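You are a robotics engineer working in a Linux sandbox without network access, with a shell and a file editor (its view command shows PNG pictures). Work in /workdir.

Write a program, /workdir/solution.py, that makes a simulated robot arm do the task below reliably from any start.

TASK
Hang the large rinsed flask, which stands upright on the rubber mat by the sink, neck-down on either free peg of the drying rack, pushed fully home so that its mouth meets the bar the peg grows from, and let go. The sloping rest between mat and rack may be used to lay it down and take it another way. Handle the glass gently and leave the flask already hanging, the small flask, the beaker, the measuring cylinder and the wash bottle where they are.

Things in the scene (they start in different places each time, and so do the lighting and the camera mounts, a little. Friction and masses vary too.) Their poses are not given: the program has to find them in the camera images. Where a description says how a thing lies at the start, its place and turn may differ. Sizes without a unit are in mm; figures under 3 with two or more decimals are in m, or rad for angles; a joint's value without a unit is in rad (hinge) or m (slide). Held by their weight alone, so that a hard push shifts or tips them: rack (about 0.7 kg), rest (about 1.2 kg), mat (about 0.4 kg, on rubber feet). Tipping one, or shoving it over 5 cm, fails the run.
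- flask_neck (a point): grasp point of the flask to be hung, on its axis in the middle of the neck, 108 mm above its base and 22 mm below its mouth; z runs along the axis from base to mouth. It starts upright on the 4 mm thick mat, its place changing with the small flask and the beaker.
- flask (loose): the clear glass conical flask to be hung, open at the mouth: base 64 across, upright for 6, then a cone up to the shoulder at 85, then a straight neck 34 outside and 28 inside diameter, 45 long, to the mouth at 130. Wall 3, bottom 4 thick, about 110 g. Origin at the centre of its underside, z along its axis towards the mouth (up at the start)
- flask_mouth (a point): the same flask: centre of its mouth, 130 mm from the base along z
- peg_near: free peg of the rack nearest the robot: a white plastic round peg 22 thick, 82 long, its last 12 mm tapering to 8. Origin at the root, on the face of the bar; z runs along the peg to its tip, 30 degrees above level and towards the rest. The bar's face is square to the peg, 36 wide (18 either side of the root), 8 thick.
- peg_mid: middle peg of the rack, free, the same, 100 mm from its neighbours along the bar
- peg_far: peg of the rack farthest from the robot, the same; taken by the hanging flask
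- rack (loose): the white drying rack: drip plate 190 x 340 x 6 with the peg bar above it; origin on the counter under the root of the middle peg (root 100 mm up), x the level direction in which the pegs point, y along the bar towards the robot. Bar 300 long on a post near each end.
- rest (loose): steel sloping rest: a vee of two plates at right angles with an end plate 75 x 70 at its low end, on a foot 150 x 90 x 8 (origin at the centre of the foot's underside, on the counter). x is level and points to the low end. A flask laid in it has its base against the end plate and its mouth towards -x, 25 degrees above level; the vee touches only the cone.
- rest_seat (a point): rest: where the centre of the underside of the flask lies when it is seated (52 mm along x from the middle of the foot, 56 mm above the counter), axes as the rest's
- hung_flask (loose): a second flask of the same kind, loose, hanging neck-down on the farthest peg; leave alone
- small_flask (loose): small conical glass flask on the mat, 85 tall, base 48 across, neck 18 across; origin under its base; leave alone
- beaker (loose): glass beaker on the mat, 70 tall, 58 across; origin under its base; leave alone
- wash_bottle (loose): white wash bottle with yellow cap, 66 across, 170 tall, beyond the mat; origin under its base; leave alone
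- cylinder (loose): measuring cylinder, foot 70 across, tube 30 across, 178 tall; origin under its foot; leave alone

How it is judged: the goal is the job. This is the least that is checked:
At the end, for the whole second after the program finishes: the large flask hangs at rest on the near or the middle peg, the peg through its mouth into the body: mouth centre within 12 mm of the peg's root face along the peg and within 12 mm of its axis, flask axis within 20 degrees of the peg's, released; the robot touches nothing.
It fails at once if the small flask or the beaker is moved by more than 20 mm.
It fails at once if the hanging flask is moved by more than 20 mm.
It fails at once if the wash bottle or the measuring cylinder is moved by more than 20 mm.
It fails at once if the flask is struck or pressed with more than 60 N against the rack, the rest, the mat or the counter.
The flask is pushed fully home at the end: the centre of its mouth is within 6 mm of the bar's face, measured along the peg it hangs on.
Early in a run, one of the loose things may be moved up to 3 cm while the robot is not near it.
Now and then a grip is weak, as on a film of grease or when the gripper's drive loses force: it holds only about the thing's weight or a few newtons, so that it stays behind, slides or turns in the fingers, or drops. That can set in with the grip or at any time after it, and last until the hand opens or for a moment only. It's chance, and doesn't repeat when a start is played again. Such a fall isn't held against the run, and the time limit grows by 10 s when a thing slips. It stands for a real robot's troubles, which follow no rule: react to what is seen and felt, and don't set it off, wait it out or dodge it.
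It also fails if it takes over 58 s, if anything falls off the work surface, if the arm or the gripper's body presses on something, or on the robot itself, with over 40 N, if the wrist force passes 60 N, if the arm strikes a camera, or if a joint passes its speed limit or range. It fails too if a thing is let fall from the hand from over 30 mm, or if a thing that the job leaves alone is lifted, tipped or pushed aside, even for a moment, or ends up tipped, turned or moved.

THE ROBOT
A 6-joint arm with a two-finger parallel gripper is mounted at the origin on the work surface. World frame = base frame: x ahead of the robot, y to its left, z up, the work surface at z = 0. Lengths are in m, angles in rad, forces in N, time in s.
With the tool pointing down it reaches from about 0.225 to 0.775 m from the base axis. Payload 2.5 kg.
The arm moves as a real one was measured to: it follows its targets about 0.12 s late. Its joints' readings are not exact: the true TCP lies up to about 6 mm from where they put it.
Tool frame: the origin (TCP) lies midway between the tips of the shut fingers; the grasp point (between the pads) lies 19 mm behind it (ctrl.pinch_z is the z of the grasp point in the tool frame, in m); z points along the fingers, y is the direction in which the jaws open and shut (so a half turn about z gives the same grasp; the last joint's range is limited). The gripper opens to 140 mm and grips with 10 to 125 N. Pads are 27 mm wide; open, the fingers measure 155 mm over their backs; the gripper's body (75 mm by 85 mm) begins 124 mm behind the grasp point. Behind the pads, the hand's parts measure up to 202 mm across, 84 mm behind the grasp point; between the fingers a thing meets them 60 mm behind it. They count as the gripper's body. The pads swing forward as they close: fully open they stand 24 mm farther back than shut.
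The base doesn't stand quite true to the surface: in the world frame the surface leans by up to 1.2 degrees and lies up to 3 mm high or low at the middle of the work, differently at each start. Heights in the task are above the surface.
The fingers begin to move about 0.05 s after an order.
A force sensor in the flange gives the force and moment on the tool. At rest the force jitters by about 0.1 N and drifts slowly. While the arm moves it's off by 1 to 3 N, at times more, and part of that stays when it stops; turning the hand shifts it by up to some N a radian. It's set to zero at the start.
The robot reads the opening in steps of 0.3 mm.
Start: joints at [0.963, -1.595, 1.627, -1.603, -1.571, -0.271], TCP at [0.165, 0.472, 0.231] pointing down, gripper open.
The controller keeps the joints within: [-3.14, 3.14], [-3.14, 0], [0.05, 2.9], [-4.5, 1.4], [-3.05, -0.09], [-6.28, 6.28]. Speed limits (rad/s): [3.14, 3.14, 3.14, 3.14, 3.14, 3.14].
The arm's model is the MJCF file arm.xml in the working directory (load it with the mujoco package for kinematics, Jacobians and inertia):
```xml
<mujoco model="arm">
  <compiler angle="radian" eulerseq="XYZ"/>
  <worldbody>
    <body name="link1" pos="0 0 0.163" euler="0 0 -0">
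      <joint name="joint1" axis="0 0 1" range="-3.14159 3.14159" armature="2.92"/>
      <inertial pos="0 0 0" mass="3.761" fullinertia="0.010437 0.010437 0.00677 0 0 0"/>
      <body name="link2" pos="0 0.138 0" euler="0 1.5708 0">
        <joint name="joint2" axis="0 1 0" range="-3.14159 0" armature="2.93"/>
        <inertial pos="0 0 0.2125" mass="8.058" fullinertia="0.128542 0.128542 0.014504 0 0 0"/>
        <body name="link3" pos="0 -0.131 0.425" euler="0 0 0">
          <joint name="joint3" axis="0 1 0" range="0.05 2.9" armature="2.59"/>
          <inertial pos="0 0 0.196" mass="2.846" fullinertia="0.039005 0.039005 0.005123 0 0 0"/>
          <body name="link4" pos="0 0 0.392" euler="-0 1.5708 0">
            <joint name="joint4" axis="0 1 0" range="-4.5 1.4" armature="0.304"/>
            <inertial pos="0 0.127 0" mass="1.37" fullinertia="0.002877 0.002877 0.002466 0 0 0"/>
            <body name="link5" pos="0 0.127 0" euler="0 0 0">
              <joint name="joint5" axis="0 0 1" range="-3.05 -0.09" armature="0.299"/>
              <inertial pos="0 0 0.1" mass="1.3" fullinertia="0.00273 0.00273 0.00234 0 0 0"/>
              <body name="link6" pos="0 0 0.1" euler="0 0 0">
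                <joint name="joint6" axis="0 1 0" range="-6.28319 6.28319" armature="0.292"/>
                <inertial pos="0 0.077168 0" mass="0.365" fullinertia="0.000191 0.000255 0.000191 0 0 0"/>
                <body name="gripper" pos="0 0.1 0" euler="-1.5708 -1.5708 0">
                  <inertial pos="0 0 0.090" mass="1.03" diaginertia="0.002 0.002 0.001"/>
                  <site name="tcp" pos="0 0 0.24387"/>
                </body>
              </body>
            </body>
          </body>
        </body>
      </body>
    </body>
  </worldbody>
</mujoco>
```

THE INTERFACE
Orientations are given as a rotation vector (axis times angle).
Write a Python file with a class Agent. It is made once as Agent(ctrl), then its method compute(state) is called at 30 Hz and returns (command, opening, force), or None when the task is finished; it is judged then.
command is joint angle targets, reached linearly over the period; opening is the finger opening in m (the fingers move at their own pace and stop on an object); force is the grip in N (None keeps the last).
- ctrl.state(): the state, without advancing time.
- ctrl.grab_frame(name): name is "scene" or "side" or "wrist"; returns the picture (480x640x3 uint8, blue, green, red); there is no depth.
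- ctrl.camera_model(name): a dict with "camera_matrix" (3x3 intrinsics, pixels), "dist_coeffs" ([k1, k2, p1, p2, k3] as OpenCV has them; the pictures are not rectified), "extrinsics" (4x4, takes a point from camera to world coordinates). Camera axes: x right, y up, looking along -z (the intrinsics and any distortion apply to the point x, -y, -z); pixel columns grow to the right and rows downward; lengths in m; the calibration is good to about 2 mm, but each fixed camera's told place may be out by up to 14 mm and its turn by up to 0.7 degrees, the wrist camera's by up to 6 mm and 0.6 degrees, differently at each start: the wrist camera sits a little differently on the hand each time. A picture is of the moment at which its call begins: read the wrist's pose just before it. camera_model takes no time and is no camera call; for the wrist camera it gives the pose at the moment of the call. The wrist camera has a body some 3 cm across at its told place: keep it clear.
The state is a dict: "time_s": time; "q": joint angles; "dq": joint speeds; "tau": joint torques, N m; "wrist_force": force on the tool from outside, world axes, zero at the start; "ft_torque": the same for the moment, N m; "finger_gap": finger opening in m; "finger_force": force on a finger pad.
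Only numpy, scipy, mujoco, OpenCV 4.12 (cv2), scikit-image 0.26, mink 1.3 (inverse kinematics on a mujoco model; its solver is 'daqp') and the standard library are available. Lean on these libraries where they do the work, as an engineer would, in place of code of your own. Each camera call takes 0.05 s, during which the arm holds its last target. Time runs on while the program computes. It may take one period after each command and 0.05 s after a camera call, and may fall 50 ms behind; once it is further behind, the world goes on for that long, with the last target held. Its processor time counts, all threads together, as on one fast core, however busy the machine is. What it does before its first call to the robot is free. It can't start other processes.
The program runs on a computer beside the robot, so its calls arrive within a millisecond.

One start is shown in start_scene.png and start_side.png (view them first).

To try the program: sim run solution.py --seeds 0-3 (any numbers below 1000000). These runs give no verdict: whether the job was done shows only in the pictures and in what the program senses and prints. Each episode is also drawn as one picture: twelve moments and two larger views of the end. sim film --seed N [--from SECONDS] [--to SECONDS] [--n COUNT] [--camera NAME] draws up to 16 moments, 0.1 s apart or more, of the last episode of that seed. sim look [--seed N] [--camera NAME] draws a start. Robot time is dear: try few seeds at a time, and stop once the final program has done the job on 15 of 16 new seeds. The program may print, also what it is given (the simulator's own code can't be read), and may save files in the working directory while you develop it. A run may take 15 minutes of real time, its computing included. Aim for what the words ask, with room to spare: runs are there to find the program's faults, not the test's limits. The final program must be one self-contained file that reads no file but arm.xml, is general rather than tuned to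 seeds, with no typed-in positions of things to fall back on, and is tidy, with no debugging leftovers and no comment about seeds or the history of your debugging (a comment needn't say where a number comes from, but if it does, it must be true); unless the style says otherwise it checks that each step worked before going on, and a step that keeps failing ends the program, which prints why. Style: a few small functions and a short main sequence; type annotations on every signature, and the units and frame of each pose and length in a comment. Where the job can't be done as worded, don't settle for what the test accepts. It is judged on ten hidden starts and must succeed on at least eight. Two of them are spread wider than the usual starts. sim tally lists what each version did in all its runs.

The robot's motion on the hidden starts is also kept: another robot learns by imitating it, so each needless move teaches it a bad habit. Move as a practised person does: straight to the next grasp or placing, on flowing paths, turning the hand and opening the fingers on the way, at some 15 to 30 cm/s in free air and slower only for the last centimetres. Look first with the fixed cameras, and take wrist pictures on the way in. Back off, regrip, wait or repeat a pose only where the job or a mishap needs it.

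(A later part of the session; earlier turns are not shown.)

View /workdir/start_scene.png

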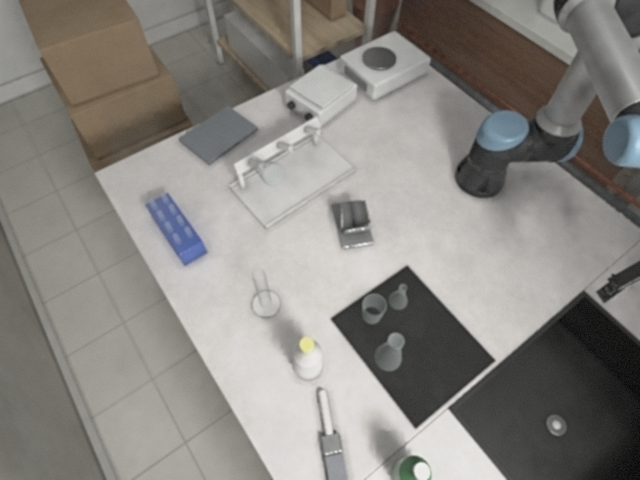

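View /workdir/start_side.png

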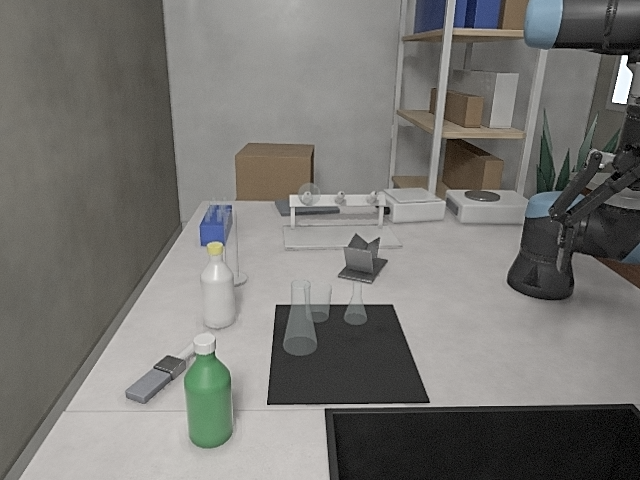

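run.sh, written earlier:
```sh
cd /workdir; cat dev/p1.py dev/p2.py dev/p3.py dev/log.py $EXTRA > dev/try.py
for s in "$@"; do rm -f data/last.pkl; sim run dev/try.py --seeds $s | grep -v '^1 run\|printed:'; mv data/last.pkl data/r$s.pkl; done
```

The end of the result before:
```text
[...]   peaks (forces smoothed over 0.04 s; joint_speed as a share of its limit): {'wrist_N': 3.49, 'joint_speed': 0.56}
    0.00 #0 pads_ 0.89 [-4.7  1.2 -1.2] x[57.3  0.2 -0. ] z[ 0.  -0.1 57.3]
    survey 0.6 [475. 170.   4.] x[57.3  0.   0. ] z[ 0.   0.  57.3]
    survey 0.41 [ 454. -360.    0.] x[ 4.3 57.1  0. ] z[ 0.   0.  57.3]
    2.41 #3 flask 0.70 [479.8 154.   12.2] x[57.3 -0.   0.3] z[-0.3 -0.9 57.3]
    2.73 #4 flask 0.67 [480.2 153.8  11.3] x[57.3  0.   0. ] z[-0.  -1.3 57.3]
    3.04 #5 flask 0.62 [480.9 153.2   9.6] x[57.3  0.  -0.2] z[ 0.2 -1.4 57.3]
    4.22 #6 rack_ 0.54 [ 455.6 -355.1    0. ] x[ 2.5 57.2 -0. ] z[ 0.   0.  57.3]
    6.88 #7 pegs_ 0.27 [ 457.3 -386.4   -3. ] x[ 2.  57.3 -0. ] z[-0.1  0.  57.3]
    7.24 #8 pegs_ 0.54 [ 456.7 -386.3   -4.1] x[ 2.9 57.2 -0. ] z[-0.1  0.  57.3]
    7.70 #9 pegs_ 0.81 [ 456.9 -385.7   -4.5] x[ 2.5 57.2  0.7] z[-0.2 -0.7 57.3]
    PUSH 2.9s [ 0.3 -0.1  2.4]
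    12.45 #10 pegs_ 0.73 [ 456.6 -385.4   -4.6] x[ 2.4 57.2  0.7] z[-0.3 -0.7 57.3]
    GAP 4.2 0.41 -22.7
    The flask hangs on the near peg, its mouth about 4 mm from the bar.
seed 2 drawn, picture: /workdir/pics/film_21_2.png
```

```bash
cd /workdir; cat > dev/end.py <<'E'
from v import *
I=[]
for s in sys.argv[1:]:
    L=load(s);n,vs,g,r,sc=L['fits'][-1];v=VV(L,*vs[-1])
    if len(sys.argv)<5: I+=[draw(v,[(flask_outline,r)],3,(300,190),(290,205)),draw(v,[],10,(90,57),project(v,lambda e:ring(.13,0,1),r[None])[1][0,0:1].tolist()+project(v,lambda e:ring(.13,0,1),r[None])[2][0,0:1].tolist())]
    else: im=draw(v,[],2,(240,170),(280,200));cv2.putText(im,s,(5,20),0,.7,(0,0,255),2);I.append(im)
sheet(I,2 if len(sys.argv)<5 else 4,'pics/a.png')
E
python dev/end.py 6 0 2
cat > dev/fz.py <<'E'
from v import *
import kin
L=load(sys.argv[1]);a,b=map(float,sys.argv[2:4]);k=int(sys.argv[4]) if len(sys.argv)>4 else 1;f0=None
for st,c in L['st'][::k]:
    if a<st['time_s']<b and c:
        T=kin.fk(st['q']);m=T[:3,:3].T@st['ft_torque'];f=np.r_[T[:3,:3].T@st['wrist_force'],m[1]/.225,-m[0]/.225];f0=f if f0 is None else f0
        print('%.2f'%st['time_s'],(T[:3,3]*1000).round(1),(f-f0).round(1),round(c[1],4),round(st['finger_gap'],4),round(st['finger_force'],1))
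E
python dev/fz.py 2 10.1 11.4;  python dev/fz.py 2 3.5 4.7
```

View /workdir/pics/a.png

```text
10.12 [ 358.9 -330.3  108.1] [0. 0. 0. 0. 0.] 0.0 0.0315 44.5
10.15 [ 358.9 -331.8  107.2] [-0.4  0.6  0.1  0.  -0. ] 0.0 0.0315 44.5
10.18 [ 358.8 -333.2  106.3] [-0.3  0.8 -0.5 -0.  -0. ] 0.0 0.0315 44.5
10.22 [ 358.8 -334.5  105.5] [-0.8  0.3 -0.3 -0.  -0. ] 0.0 0.0315 44.5
10.25 [ 358.7 -335.8  104.8] [-0.2  0.4 -0.6 -0.  -0. ] 0.0 0.0315 44.5
10.28 [ 358.7 -336.9  104.2] [-0.8  0.2 -0.  -0.1 -0. ] 0.0 0.0315 44.5
10.32 [ 358.6 -337.9  103.5] [-0.4 -0.   0.3 -0.  -0. ] 0.0 0.0315 44.5
10.35 [ 358.6 -338.8  103. ] [-0.7  0.5  0.1 -0.  -0. ] 0.0 0.0315 44.5
10.38 [ 358.5 -339.7  102.5] [-1.3  0.6  0.  -0.1 -0. ] 0.0 0.0315 44.5
10.42 [ 358.5 -340.5  102. ] [-1.   0.6 -0.3 -0.  -0.1] 0.0 0.0315 44.5
10.45 [ 358.5 -341.2  101.6] [-0.8  0.3  0.  -0.  -0.1] 0.0 0.0315 44.5
10.48 [ 358.4 -341.8  101.2] [-0.5  0.6  0.1 -0.1 -0.1] 0.0 0.0315 44.5
10.52 [ 358.4 -342.4  100.8] [-0.8  0.3  0.2 -0.1 -0. ] 0.0 0.0315 44.5
10.55 [ 358.4 -343.   100.5] [-0.9  0.3  0.1 -0.1  0. ] 0.0 0.0315 44.5
10.58 [ 358.4 -343.5  100.2] [-0.5 -0.  -0.2 -0.1 -0. ] 0.0 0.0315 44.5
10.62 [ 358.4 -344.    99.9] [-0.8  0.2  0.  -0.1 -0. ] 0.0 0.0315 44.5
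10.65 [ 358.3 -344.4   99.7] [-0.9 -0.1  0.2 -0.1 -0. ] 0.0 0.0315 44.5
10.68 [ 358.3 -344.8   99.5] [-1.   0.2  0.4 -0.1 -0. ] 0.0 0.0315 44.5
10.72 [ 358.3 -345.1   99.3] [-1.3 -0.2  0.4 -0.1 -0. ] 0.0 0.0315 44.5
10.75 [ 358.3 -345.5   99.1] [-0.8 -0.1  0.3 -0.1 -0. ] 0.0 0.0315 44.5
10.78 [ 358.3 -345.8   98.9] [-1.   0.2  0.  -0.2 -0. ] 0.0 0.0315 44.5
10.82 [ 358.3 -345.9   98.8] [-3.1 -0.1  0.  -3.4 -0.1] 0.0 0.0315 44.5
10.85 [ 358.3 -346.1   98.7] [-2.8  0.1 -0.2 -3.3 -0.2] 0.0341 0.0315 44.5
10.88 [ 358.3 -346.2   98.6] [-2.1  0.5 -0.  -2.6 -0.2] 0.0367 0.0315 44.5
10.92 [ 358.3 -346.1   98.6] [-1.9  0.2  0.  -1.9 -0.2] 0.0392 0.0331 10.1
10.95 [ 358.3 -346.    98.7] [-1.5  0.2 -1.  -1.5  0. ] 0.0418 0.0358 0.0
10.98 [ 358.3 -346.    98.7] [-1.6  0.2 -0.9 -1.6 -0.1] 0.0444 0.0382 0.0
11.02 [ 358.3 -346.    98.8] [-1.5  0.4 -1.1 -1.6 -0. ] 0.0469 0.0408 0.0
11.05 [ 358.3 -346.    98.8] [-1.5  0.1 -0.9 -1.6 -0. ] 0.0495 0.0435 0.0
11.08 [ 358.3 -346.    98.8] [-1.4  0.2 -1.1 -1.6 -0. ] 0.052 0.0458 0.0
11.12 [ 358.3 -346.    98.8] [-1.5  0.3 -1.  -1.6 -0. ] 0.0546 0.0485 0.0
11.15 [ 358.3 -346.    98.8] [-1.1  0.1 -0.8 -1.6 -0. ] 0.0572 0.0511 0.0
11.18 [ 358.3 -346.    98.8] [-1.4  0.1 -1.1 -1.6 -0. ] 0.0597 0.0535 0.0
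11.22 [ 358.3 -346.    98.8] [-1.6  0.3 -0.8 -1.5 -0. ] 0.0623 0.0562 0.0
11.25 [ 358.3 -346.    98.8] [-1.4  0.3 -0.7 -1.6 -0. ] 0.0649 0.0588 0.0
11.28 [ 358.3 -346.    98.8] [-1.8  0.3 -1.  -1.6 -0. ] 0.0674 0.0612 0.0
11.32 [ 358.3 -346.    98.8] [-1.7  0.1 -1.1 -1.5 -0.1] 0.07 0.0639 0.0
11.35 [ 358.3 -346.    98.8] [-1.6  0.1 -1.2 -1.6 -0.1] 0.07 0.0665 0.0
11.38 [ 358.3 -346.    98.8] [-1.3  0.1 -1.  -1.5 -0. ] 0.07 0.0689 0.0
3.52 [490.5 139.9 111.4] [0. 0. 0. 0. 0.] 0.07 0.07 0.0
3.56 [491.  139.3 110.3] [-0.3 -0.2 -0.2  0.1 -0. ] 0.07 0.07 0.0
3.59 [491.5 138.8 109.3] [ 0.3  0.   0.1  0.  -0. ] 0.07 0.07 0.0
3.62 [492.  138.2 108.4] [ 0.   0.4  0.2  0.  -0. ] 0.0635 0.07 0.0
3.66 [492.4 137.8 107.6] [-0.5  0.4 -0.2  0.   0. ] 0.057 0.07 0.0
3.69 [492.7 137.5 107. ] [-0.1  0.2 -0.  -0.1 -0. ] 0.0505 0.0676 0.0
3.73 [492.9 137.3 106.7] [-0.   0.5 -0.3 -0.   0. ] 0.044 0.0615 0.0
3.76 [493.  137.2 106.5] [-0.2  0.4 -0.6  0.  -0. ] 0.042 0.0551 0.0
3.79 [493.  137.1 106.4] [-0.1  0.2 -0.4  0.  -0. ] 0.04 0.0488 0.0
3.83 [493.1 137.1 106.3] [ 0.1  0.2 -0.6  0.   0. ] 0.038 0.0432 0.0
3.86 [493.1 137.1 106.3] [ 0.2  0.3 -0.4  0.1  0. ] 0.036 0.0408 0.0
3.89 [493.1 137.1 106.3] [ 0.1  0.1 -0.7  0.1  0. ] 0.034 0.0387 0.0
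3.92 [493.1 137.1 106.3] [ 0.2  0.1 -0.7  0.1  0. ] 0.032 0.0366 0.0
3.96 [493.1 137.1 106.3] [ 0.5  0.2 -0.7  0.5 -0.1] 0.03 0.0347 0.0
3.99 [493.2 137.1 106.3] [ 0.4 -1.2 -1.   0.9 -1.7] 0.028 0.0329 12.3
4.03 [493.2 137.1 106.4] [ 1.1 -0.7 -1.7  1.4 -1.5] 0.0 0.0318 38.0
4.06 [493.2 137.1 106.4] [ 1.  -0.7 -1.7  1.  -1.1] 0.0 0.0315 44.7
4.09 [493.2 137.1 106.4] [ 1.2 -0.6 -1.7  1.  -1. ] 0.0 0.0315 44.7
4.12 [493.2 137.1 106.4] [ 1.  -0.5 -1.7  0.9 -1.1] 0.0 0.0315 44.7
4.16 [493.2 137.1 106.4] [ 1.1 -0.5 -2.   1.  -1. ] 0.0 0.0315 44.7
4.19 [493.2 137.1 106.4] [ 1.  -0.6 -1.8  1.  -1. ] 0.0 0.0315 44.7
4.22 [493.2 137.1 106.4] [ 0.9 -0.8 -1.7  1.  -1. ] 0.0 0.0315 44.7
4.31 [493.2 137.1 106.4] [ 0.9 -0.5 -1.7  1.  -1. ] 0.0 0.0315 44.7
4.34 [493.2 137.1 106.4] [ 0.9 -0.8 -1.6  0.9 -1.1] 0.0 0.0315 44.7
4.38 [493.2 137.1 106.5] [-0.7  0.  -0.6 -1.1 -0.1] 0.0 0.0315 44.6
4.41 [493.1 137.1 106.7] [-1.5  0.1 -0.  -2.   0. ] 0.0 0.0315 44.6
4.44 [493.1 137.1 107.5] [-2.  -0.1  0.1 -2.   0. ] 0.0 0.0315 44.6
4.47 [493.1 137.  108.9] [-2.1  0.  -0.4 -2.1 -0. ] 0.0 0.0315 44.6
4.51 [493.1 137.  111.1] [-2.1  0.6 -0.7 -2.1  0. ] 0.0 0.0315 44.6
4.54 [493.1 137.  114. ] [-2.2  0.7  0.2 -2.2  0. ] 0.0 0.0315 44.6
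4.58 [493.1 137.  117.6] [-2.4 -0.4 -0.1 -2.1  0. ] 0.0 0.0315 44.6
4.61 [493.1 137.  122. ] [-1.9  0.6  1.1 -2.1 -0. ] 0.0 0.0315 44.6
4.64 [493.1 137.  127.2] [-1.6  0.2  0.6 -2.  -0. ] 0.0 0.0315 44.6
4.67 [493.1 137.  132.9] [-1.3  0.1  0.2 -1.8 -0.1] 0.0 0.0315 44.6
```

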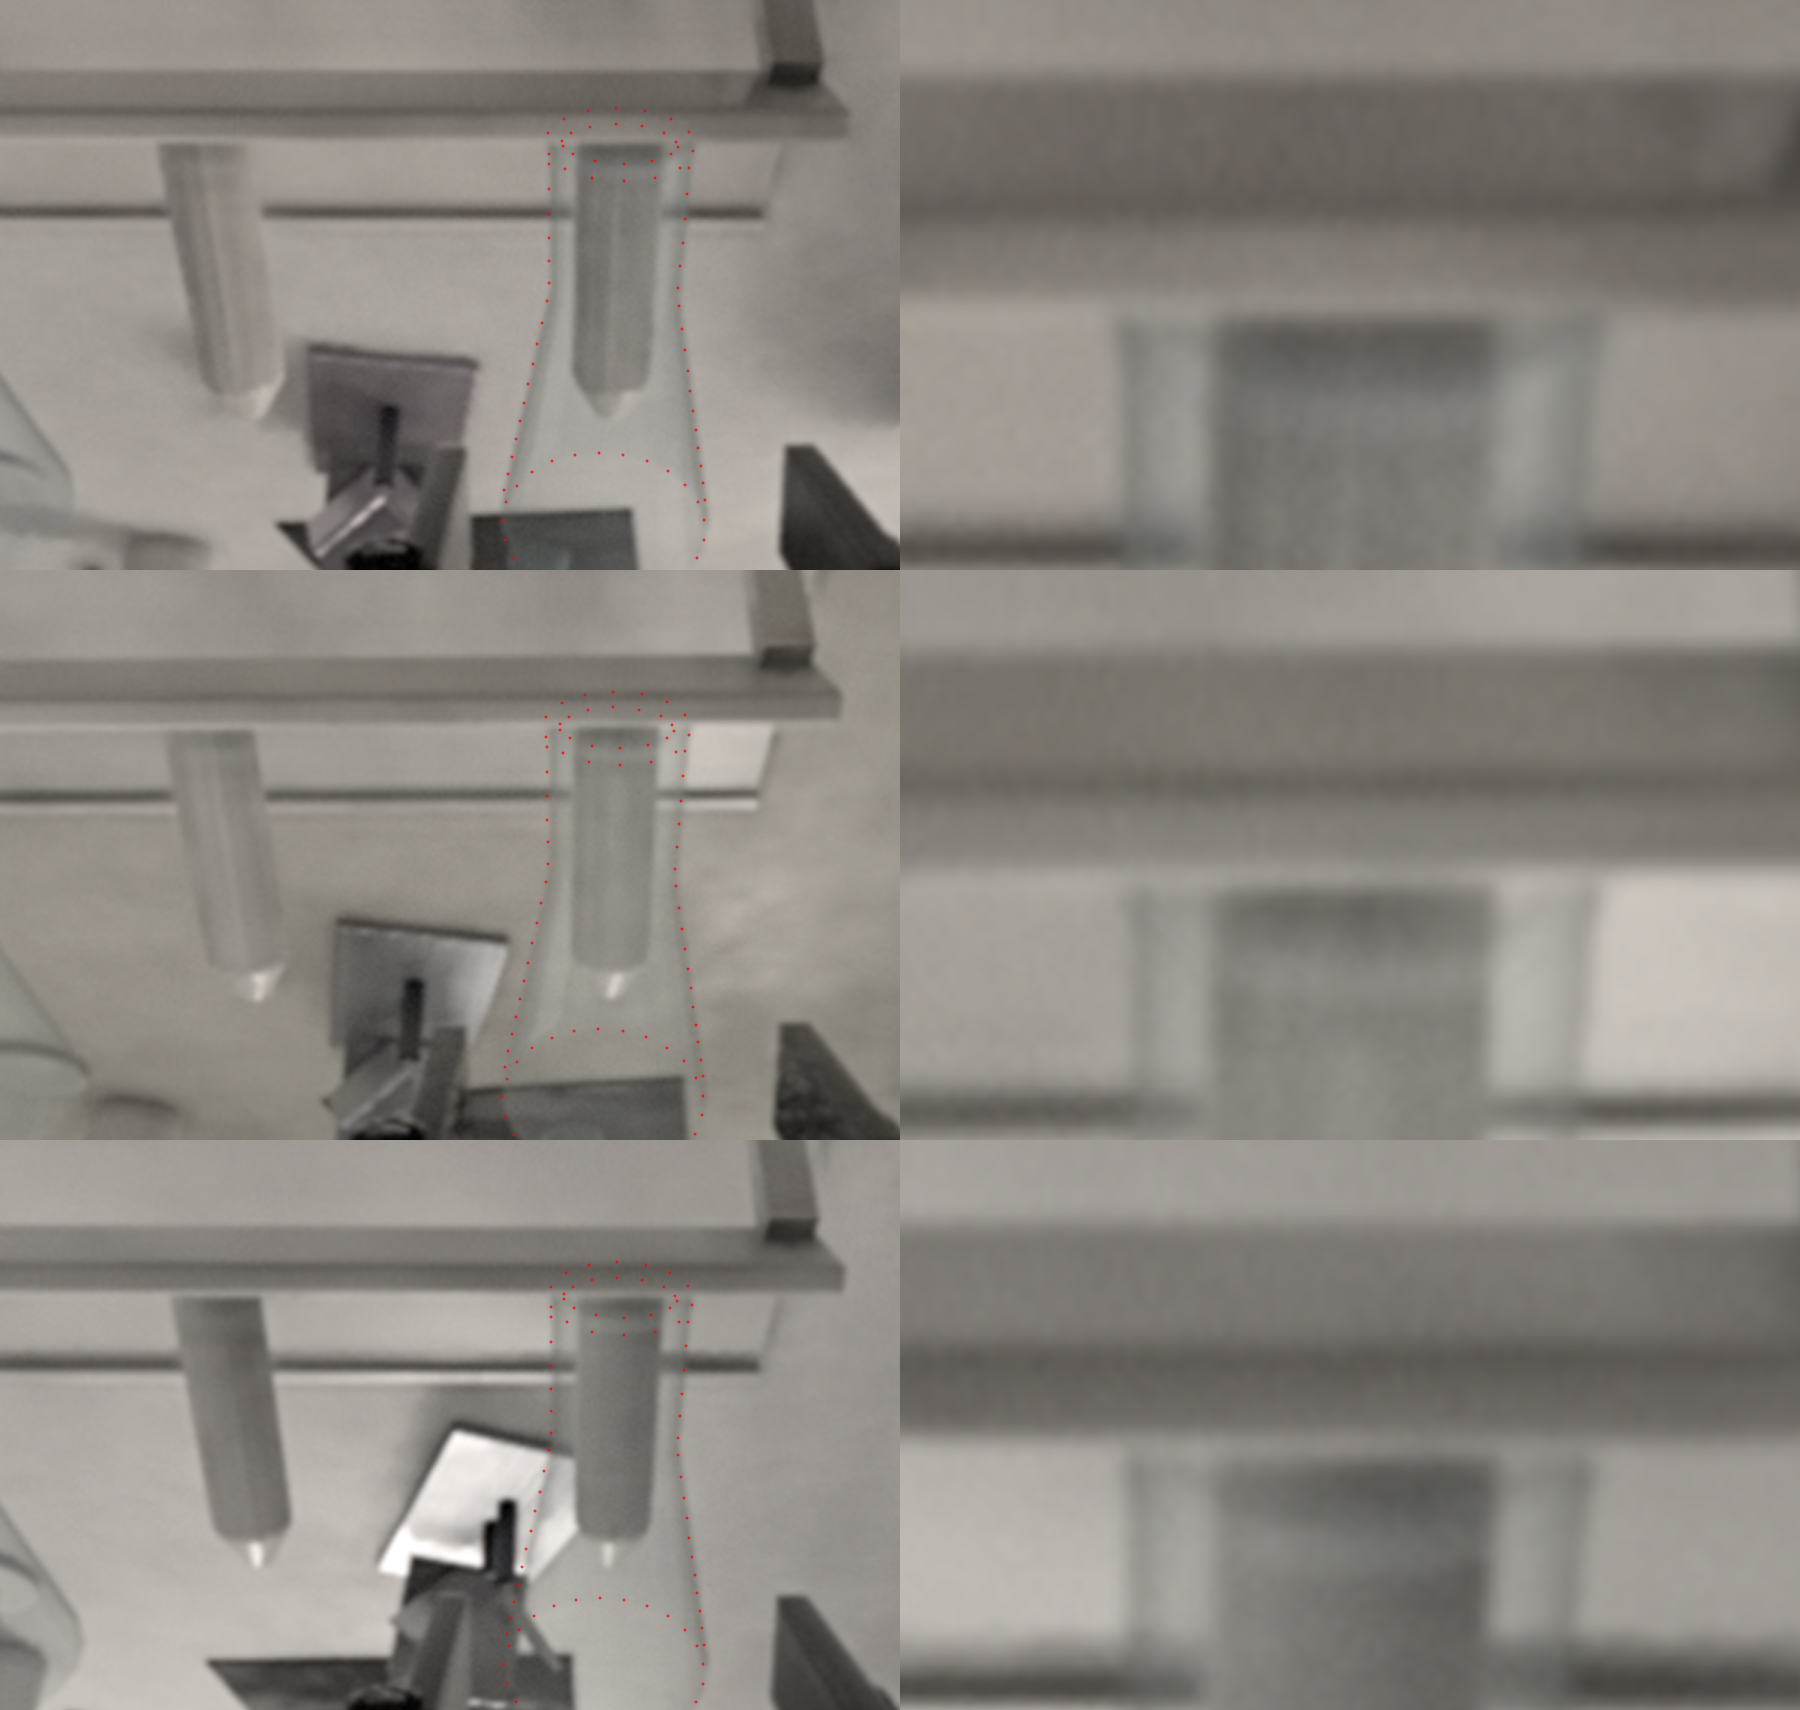

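```bash
cd /workdir; python - <<'E'
s=open('solution.py').read()
s=s.replace('''The two free pegs and the top edge of the bar's face, in''','The two free pegs, in').replace("parts = [line(*apply(peg_on_rack(0), np.array([(-0.018, -0.02, 0), (-0.018, 0.15, 0)])), 14)]","parts = []")
open('solution.py','w').write(s)
E
bash dev/run.sh 3 4 5 7 10 11 | grep -v 'pads_\|survey\|drawn'
```

```text
seed 3: ran (44.02 s, 0.53 s of it while the program computed)
  peaks (forces smoothed over 0.04 s; joint_speed as a share of its limit): {'wrist_N': 12.29, 'joint_speed': 0.53}
    2.52 #3 flask 0.65 [522.5 158.4   7.8] x[57.3 -0.   0.5] z[-0.5 -0.6 57.3]
    2.83 #4 flask 0.59 [522.8 158.5   7.8] x[57.3 -0.   0.6] z[-0.6 -1.  57.3]
    3.15 #5 flask 0.59 [523.4 157.6   6.8] x[57.3 -0.   0.6] z[-0.6 -1.  57.3]
    4.33 #6 rack_ 0.57 [ 485.3 -274.     0. ] x[10.5 56.3 -0. ] z[-0.   0.  57.3]
    7.02 #7 pegs_ 0.38 [ 474.6 -279.    -3.8] x[ 7.5 56.8  0.1] z[-0.1 -0.  57.3]
    7.37 #8 pegs_ 0.74 [ 474.6 -278.8   -4.1] x[ 8.  56.7  0.3] z[-0.4 -0.3 57.3]
    7.77 #9 pegs_ 0.74 [ 475.2 -278.5   -4. ] x[ 8.1 56.7  0.6] z[-0.8 -0.5 57.3]
    PUSH 2.9s [-0.  -0.   0.7]
    12.55 #10 pegs_ 0.61 [ 475.1 -280.7   -4.2] x[ 8.  56.7  0.6] z[-0.8 -0.5 57.3]
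    GAP 7.3 0.45 -20.6
    At 12.6 s: the flask does not hang against the bar.
    12.65 #11 pegs_ 0.61 [ 475.1 -280.5   -4.1] x[ 8.1 56.7  0.6] z[-0.8 -0.5 57.3]
    GAP 7.8 0.47 -20.6
    12.75 #12 flask 0.45 [ 392.1 -143.9  148.9] x[  3.6  20.  -53.6] z[ -7.7 -53.  -20.3]
    12.97 #13 flask 0.49 [ 392.  -144.9  149.7] x[  3.6  20.  -53.6] z[ -7.7 -53.  -20.3]
    13.32 #14 flask 0.47 [ 391.9 -145.9  150.5] x[  3.6  20.1 -53.6] z[ -7.8 -53.  -20.4]
    14.50 #15 rack_ 0.56 [ 480.4 -278.8   -4.5] x[ 7.9 56.8  0.6] z[-0.8 -0.4 57.3]
    PUSH 7.0s [ 0.6 -9.   7.6]
    At 21.6 s: the flask does not slide home.
    23.05 #17 pegs_ 0.76 [ 488.8 -275.8   -3.7] x[ 7.7 56.8  0.7] z[-1.  -0.6 57.3]
    23.33 #18 pegs_ 0.73 [ 489.2 -275.4   -3.8] x[ 7.8 56.8  1. ] z[-1.2 -0.8 57.3]
    23.73 #19 HOLD [-35.5   0.  118.9] x[54.5 -0.  17.7] z[ 17.7  -0.  -54.5] False
    At 23.7 s: the flask has shifted in the fingers.
    32.38 #23 flask 0.22 [520.8 163.1 -15.5] x[ 35.4 -45.1  -0.4] z[ 0.  -0.4 57.3]
    32.97 #24 flask 0.26 [536.9 147.4 -22.2] x[ 35.3 -45.1  -0.3] z[-0.3 -0.7 57.3]
    33.42 #25 flask 0.16 [525.7 161.5 -19.5] x[ 35.3 -45.1  -0.8] z[ 0.  -1.  57.3]
    34.60 #26 rack_ 0.57 [ 493.9 -274.1   -4.3] x[ 7.5 56.8  0.9] z[-1.2 -0.8 57.3]
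    At 34.7 s: the fingers did not close on the neck.
    Stopped: the flask is lost.
seed 4: ran (13.79 s, 0.39 s of it while the program computed)
  peaks (forces smoothed over 0.04 s; joint_speed as a share of its limit): {'wrist_N': 3.22, 'joint_speed': 0.54}
    2.47 #3 flask 0.49 [544.2 187.    9.6] x[57.3 -0.  -0.2] z[ 0.2  0.2 57.3]
    2.75 #4 flask 0.52 [543.4 187.7  11. ] x[57.3 -0.  -0.5] z[ 0.5  0.2 57.3]
    3.07 #5 flask 0.50 [544.1 186.7   9.8] x[57.3 -0.  -0.8] z[ 0.8  0.1 57.3]
    4.25 #6 rack_ 0.59 [ 430.3 -291.     0.2] x[ 6.3 57.  -0. ] z[ 0.   0.  57.3]
    6.90 #7 pegs_ 0.64 [ 443.5 -281.6    6.5] x[ 7.1 56.9 -0. ] z[-0.   0.  57.3]
    7.29 #8 pegs_ 0.78 [ 443.9 -281.7    6.8] x[ 7.3 56.8 -0. ] z[-0.3  0.1 57.3]
    7.64 #9 pegs_ 0.78 [ 444.3 -282.     7.2] x[ 7.8 56.8 -0.1] z[-0.7  0.2 57.3]
    PUSH 2.8s [0.  0.  1.6]
    12.34 #10 pegs_ 0.72 [ 443.8 -283.7    7.1] x[ 7.9 56.8 -0.1] z[-0.7  0.2 57.3]
    GAP 3.0 0.45 -29.9
    The flask hangs on the near peg, its mouth about 3 mm from the bar.
seed 5: ran (13.72 s, 0.39 s of it while the program computed)
  peaks (forces smoothed over 0.04 s; joint_speed as a share of its limit): {'wrist_N': 2.9, 'joint_speed': 0.62}
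    2.17 #3 flask 0.70 [489.7 340.5  16.3] x[57.3  0.  -0.2] z[ 0.2 -0.7 57.3]
    2.52 #4 flask 0.62 [489.9 340.8  15.7] x[57.3  0.  -0.4] z[ 0.4 -1.2 57.3]
    2.87 #5 flask 0.62 [490.6 340.6  14.8] x[57.3  0.  -0.5] z[ 0.5 -1.5 57.3]
    4.05 #6 rack_ 0.53 [ 455.8 -329.    -0.2] x[-0.7 57.3 -0. ] z[-0.   0.  57.3]
    6.73 #7 pegs_ 0.49 [ 449.8 -325.2   -4.4] x[ 0.5 57.3  0. ] z[-0.1 -0.  57.3]
    7.08 #8 pegs_ 0.78 [ 450.6 -322.4   -3.8] x[-0.7 57.3  0.2] z[ 0.  -0.2 57.3]
    7.43 #9 pegs_ 0.72 [ 450.3 -321.8   -4.1] x[-1.  57.3  0.4] z[ 0.3 -0.4 57.3]
    PUSH 2.9s [-0.  -0.   0.7]
    12.28 #10 pegs_ 0.61 [ 450.3 -321.3   -3.6] x[-0.9 57.3  0.5] z[ 0.3 -0.5 57.3]
    GAP -1.4 0.5 -26.5
    The flask hangs on the near peg, its mouth about 0 mm from the bar.
seed 7: ran (28.03 s, 0.78 s of it while the program computed)
  peaks (forces smoothed over 0.04 s; joint_speed as a share of its limit): {'wrist_N': 7.17, 'joint_speed': 0.54}
    2.41 #3 flask 0.79 [526.7 324.1  15.5] x[57.3 -0.   0.2] z[-0.2 -0.6 57.3]
    2.76 #4 flask 0.72 [527.1 324.2  15.4] x[57.3  0.   0. ] z[-0.  -0.9 57.3]
    3.14 #5 flask 0.71 [527.9 323.8  14.9] x[57.3  0.  -0.3] z[ 0.3 -1.1 57.3]
    4.38 #6 rack_ 0.50 [ 486.2 -259.8   -0.2] x[ 5.  57.1  0. ] z[-0.  -0.  57.3]
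    7.07 #7 pegs_ 0.30 [ 501.8 -273.5   -0.8] x[ 3.8 57.2  0. ] z[-0.2 -0.  57.3]
    7.41 #8 pegs_ 0.61 [ 499.4 -274.6   -1.7] x[ 6.3 57.  -0. ] z[-0.2  0.  57.3]
    7.85 #9 pegs_ 0.73 [ 499.8 -274.1   -1.4] x[ 5.8 57.   0.2] z[-0.3 -0.1 57.3]
    PUSH 3.0s [-0.  -0.   0.4]
    12.67 #10 pegs_ 0.67 [ 499.5 -274.9   -1.5] x[ 5.5 57.   0.2] z[-0.3 -0.1 57.3]
    GAP 12.5 0.44 -18.2
    At 12.7 s: the flask does not hang against the bar.
    12.77 #11 pegs_ 0.66 [ 499.5 -275.    -1.4] x[ 5.5 57.   0.2] z[-0.3 -0.1 57.3]
    GAP 13.1 0.43 -17.2
    12.87 #12 flask 0.41 [ 411.6 -129.7  146.6] x[  1.9  16.7 -54.8] z[ -4.7 -54.6 -16.8]
    13.08 #13 flask 0.46 [ 411.4 -135.6  147.8] x[  1.9  16.5 -54.8] z[ -4.8 -54.6 -16.6]
    13.40 #14 flask 0.39 [ 411.  -133.   146.6] x[  1.8  15.  -55.3] z[ -4.5 -55.1 -15.1]
    14.58 #15 rack_ 0.45 [ 491.5 -268.2   -1.4] x[ 5.2 57.1  0.1] z[-0.3 -0.1 57.3]
    PUSH 4.9s [ 1.4  9.  10.6]
    At 19.6 s: the flask does not slide home.
    20.97 #16 HOLD [-96.2  -0.   13.1] x[ 6.  0. 57.] z[57.  0. -6.] True
    21.07 #17 pegs_ 0.76 [ 481.8 -266.4   -1.7] x[ 8.3 56.7  0.4] z[-0.5 -0.4 57.3]
    21.22 #18 pegs_ 0.74 [ 482.7 -265.4   -1.8] x[ 8.7 56.6  1. ] z[-1.1 -0.8 57.3]
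    21.60 #19 pegs_ 0.74 [ 483.8 -264.6   -1.7] x[ 9.1 56.6  1.5] z[-1.9 -1.2 57.3]
    PUSH 3.2s [-0.  -0.  -0.9]
    26.58 #20 pegs_ 0.68 [ 483.2 -266.3   -2. ] x[ 9.  56.6  1.5] z[-1.9 -1.2 57.3]
    GAP -0.5 0.49 -31.4
    The flask hangs on the near peg, its mouth about 0 mm from the bar.
seed 10: ran (19.6 s, 0.47 s of it while the program computed)
  peaks (forces smoothed over 0.04 s; joint_speed as a share of its limit): {'wrist_N': 32.57, 'joint_speed': 0.6}
    2.38 #3 flask 0.71 [521.7 307.9  14.3] x[57.3  0.  -0.1] z[ 0.1 -0.1 57.3]
    2.70 #4 flask 0.70 [521.4 307.9  14.8] x[57.3  0.  -0.5] z[ 0.5 -0.4 57.3]
    3.05 #5 flask 0.70 [522.1 306.9  13.5] x[57.3  0.  -0.8] z[ 0.8 -0.5 57.3]
    4.28 #6 rack_ 0.59 [ 440.9 -369.7   -0.5] x[ 4.8 57.1 -0. ] z[-0.   0.  57.3]
    7.00 #7 pegs_ 0.39 [ 440.8 -381.     3.7] x[ 5.  57.1  0. ] z[-0.1 -0.  57.3]
    7.32 #8 pegs_ 0.78 [ 440.9 -380.5    3.4] x[ 5.3 57.1  0.3] z[-0.3 -0.2 57.3]
    7.72 #9 pegs_ 0.80 [ 441.4 -380.4    3.5] x[ 5.6 57.   0.4] z[-0.7 -0.4 57.3]
    PUSH 3.0s [ 0.  -0.   0.5]
    12.50 #10 pegs_ 0.68 [ 441.3 -382.5    2.9] x[ 5.8 57.   0.4] z[-0.7 -0.3 57.3]
    GAP 5.2 0.53 -23.4
    At 12.5 s: the flask does not hang against the bar.
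    12.60 #11 pegs_ 0.68 [ 441.3 -382.3    3. ] x[ 5.7 57.   0.4] z[-0.7 -0.4 57.3]
    GAP 5.2 0.53 -23.4
    12.70 #12 flask 0.55 [ 351.4 -254.6  159. ] x[  2.8  21.2 -53.2] z[ -4.6 -53.  -21.4]
    12.95 #13 flask 0.51 [ 354.4 -238.1  153.6] x[  2.9  23.3 -52.3] z[ -4.8 -52.1 -23.4]
    13.27 #14 flask 0.58 [ 351.1 -253.9  158.8] x[  2.8  21.5 -53. ] z[ -4.5 -52.9 -21.7]
    14.45 #15 rack_ 0.56 [ 446.7 -367.3    3.2] x[ 2.2 57.3  0.4] z[-0.7 -0.4 57.3]
    PUSH 2.9s [ 1.8 -9.1  1.4]
    At 17.5 s: the flask does not slide home.
    At 17.7 s: the hand bumped into something.
    At 17.9 s: the hand bumped into something.
    At 18.3 s: the hand bumped into something.
    Stopped: the flask is not hung after 5 attempts.
seed 11: ran (14.37 s, 0.63 s of it while the program computed)
  peaks (forces smoothed over 0.04 s; joint_speed as a share of its limit): {'wrist_N': 2.95, 'joint_speed': 0.55}
    2.50 #3 flask 0.59 [529.8 242.6   2.3] x[57.3 -0.  -0.2] z[ 0.2  0.2 57.3]
    2.87 #4 flask 0.58 [529.8 242.8   1.4] x[57.3 -0.  -0.4] z[ 0.4  0.2 57.3]
    3.23 #5 flask 0.60 [528.9 244.    1.8] x[57.3 -0.  -0.4] z[ 0.4  0.1 57.3]
    4.47 #6 rack_ 0.60 [ 518.2 -379.4    0.3] x[-8.5 56.7  0. ] z[ 0.  -0.  57.3]
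    7.12 #7 pegs_ 0.43 [ 517.  -377.8   -1. ] x[-9.7 56.5  0. ] z[ 0.2  0.  57.3]
    7.51 #8 pegs_ 0.80 [ 515.6 -376.6   -1.4] x[-8.4 56.7  0.2] z[ 0.3 -0.2 57.3]
    7.86 #9 pegs_ 0.75 [ 515.6 -376.7   -1. ] x[-9.  56.6  0.1] z[ 0.5 -0.1 57.3]
    PUSH 3.2s [0.9 0.1 1.8]
    12.97 #10 pegs_ 0.72 [ 515.4 -376.8   -0.6] x[-9.7 56.5  0.2] z[ 0.5 -0.1 57.3]
    GAP 3.2 0.45 -22.2
    The flask hangs on the near peg, its mouth about 3 mm from the bar.
```

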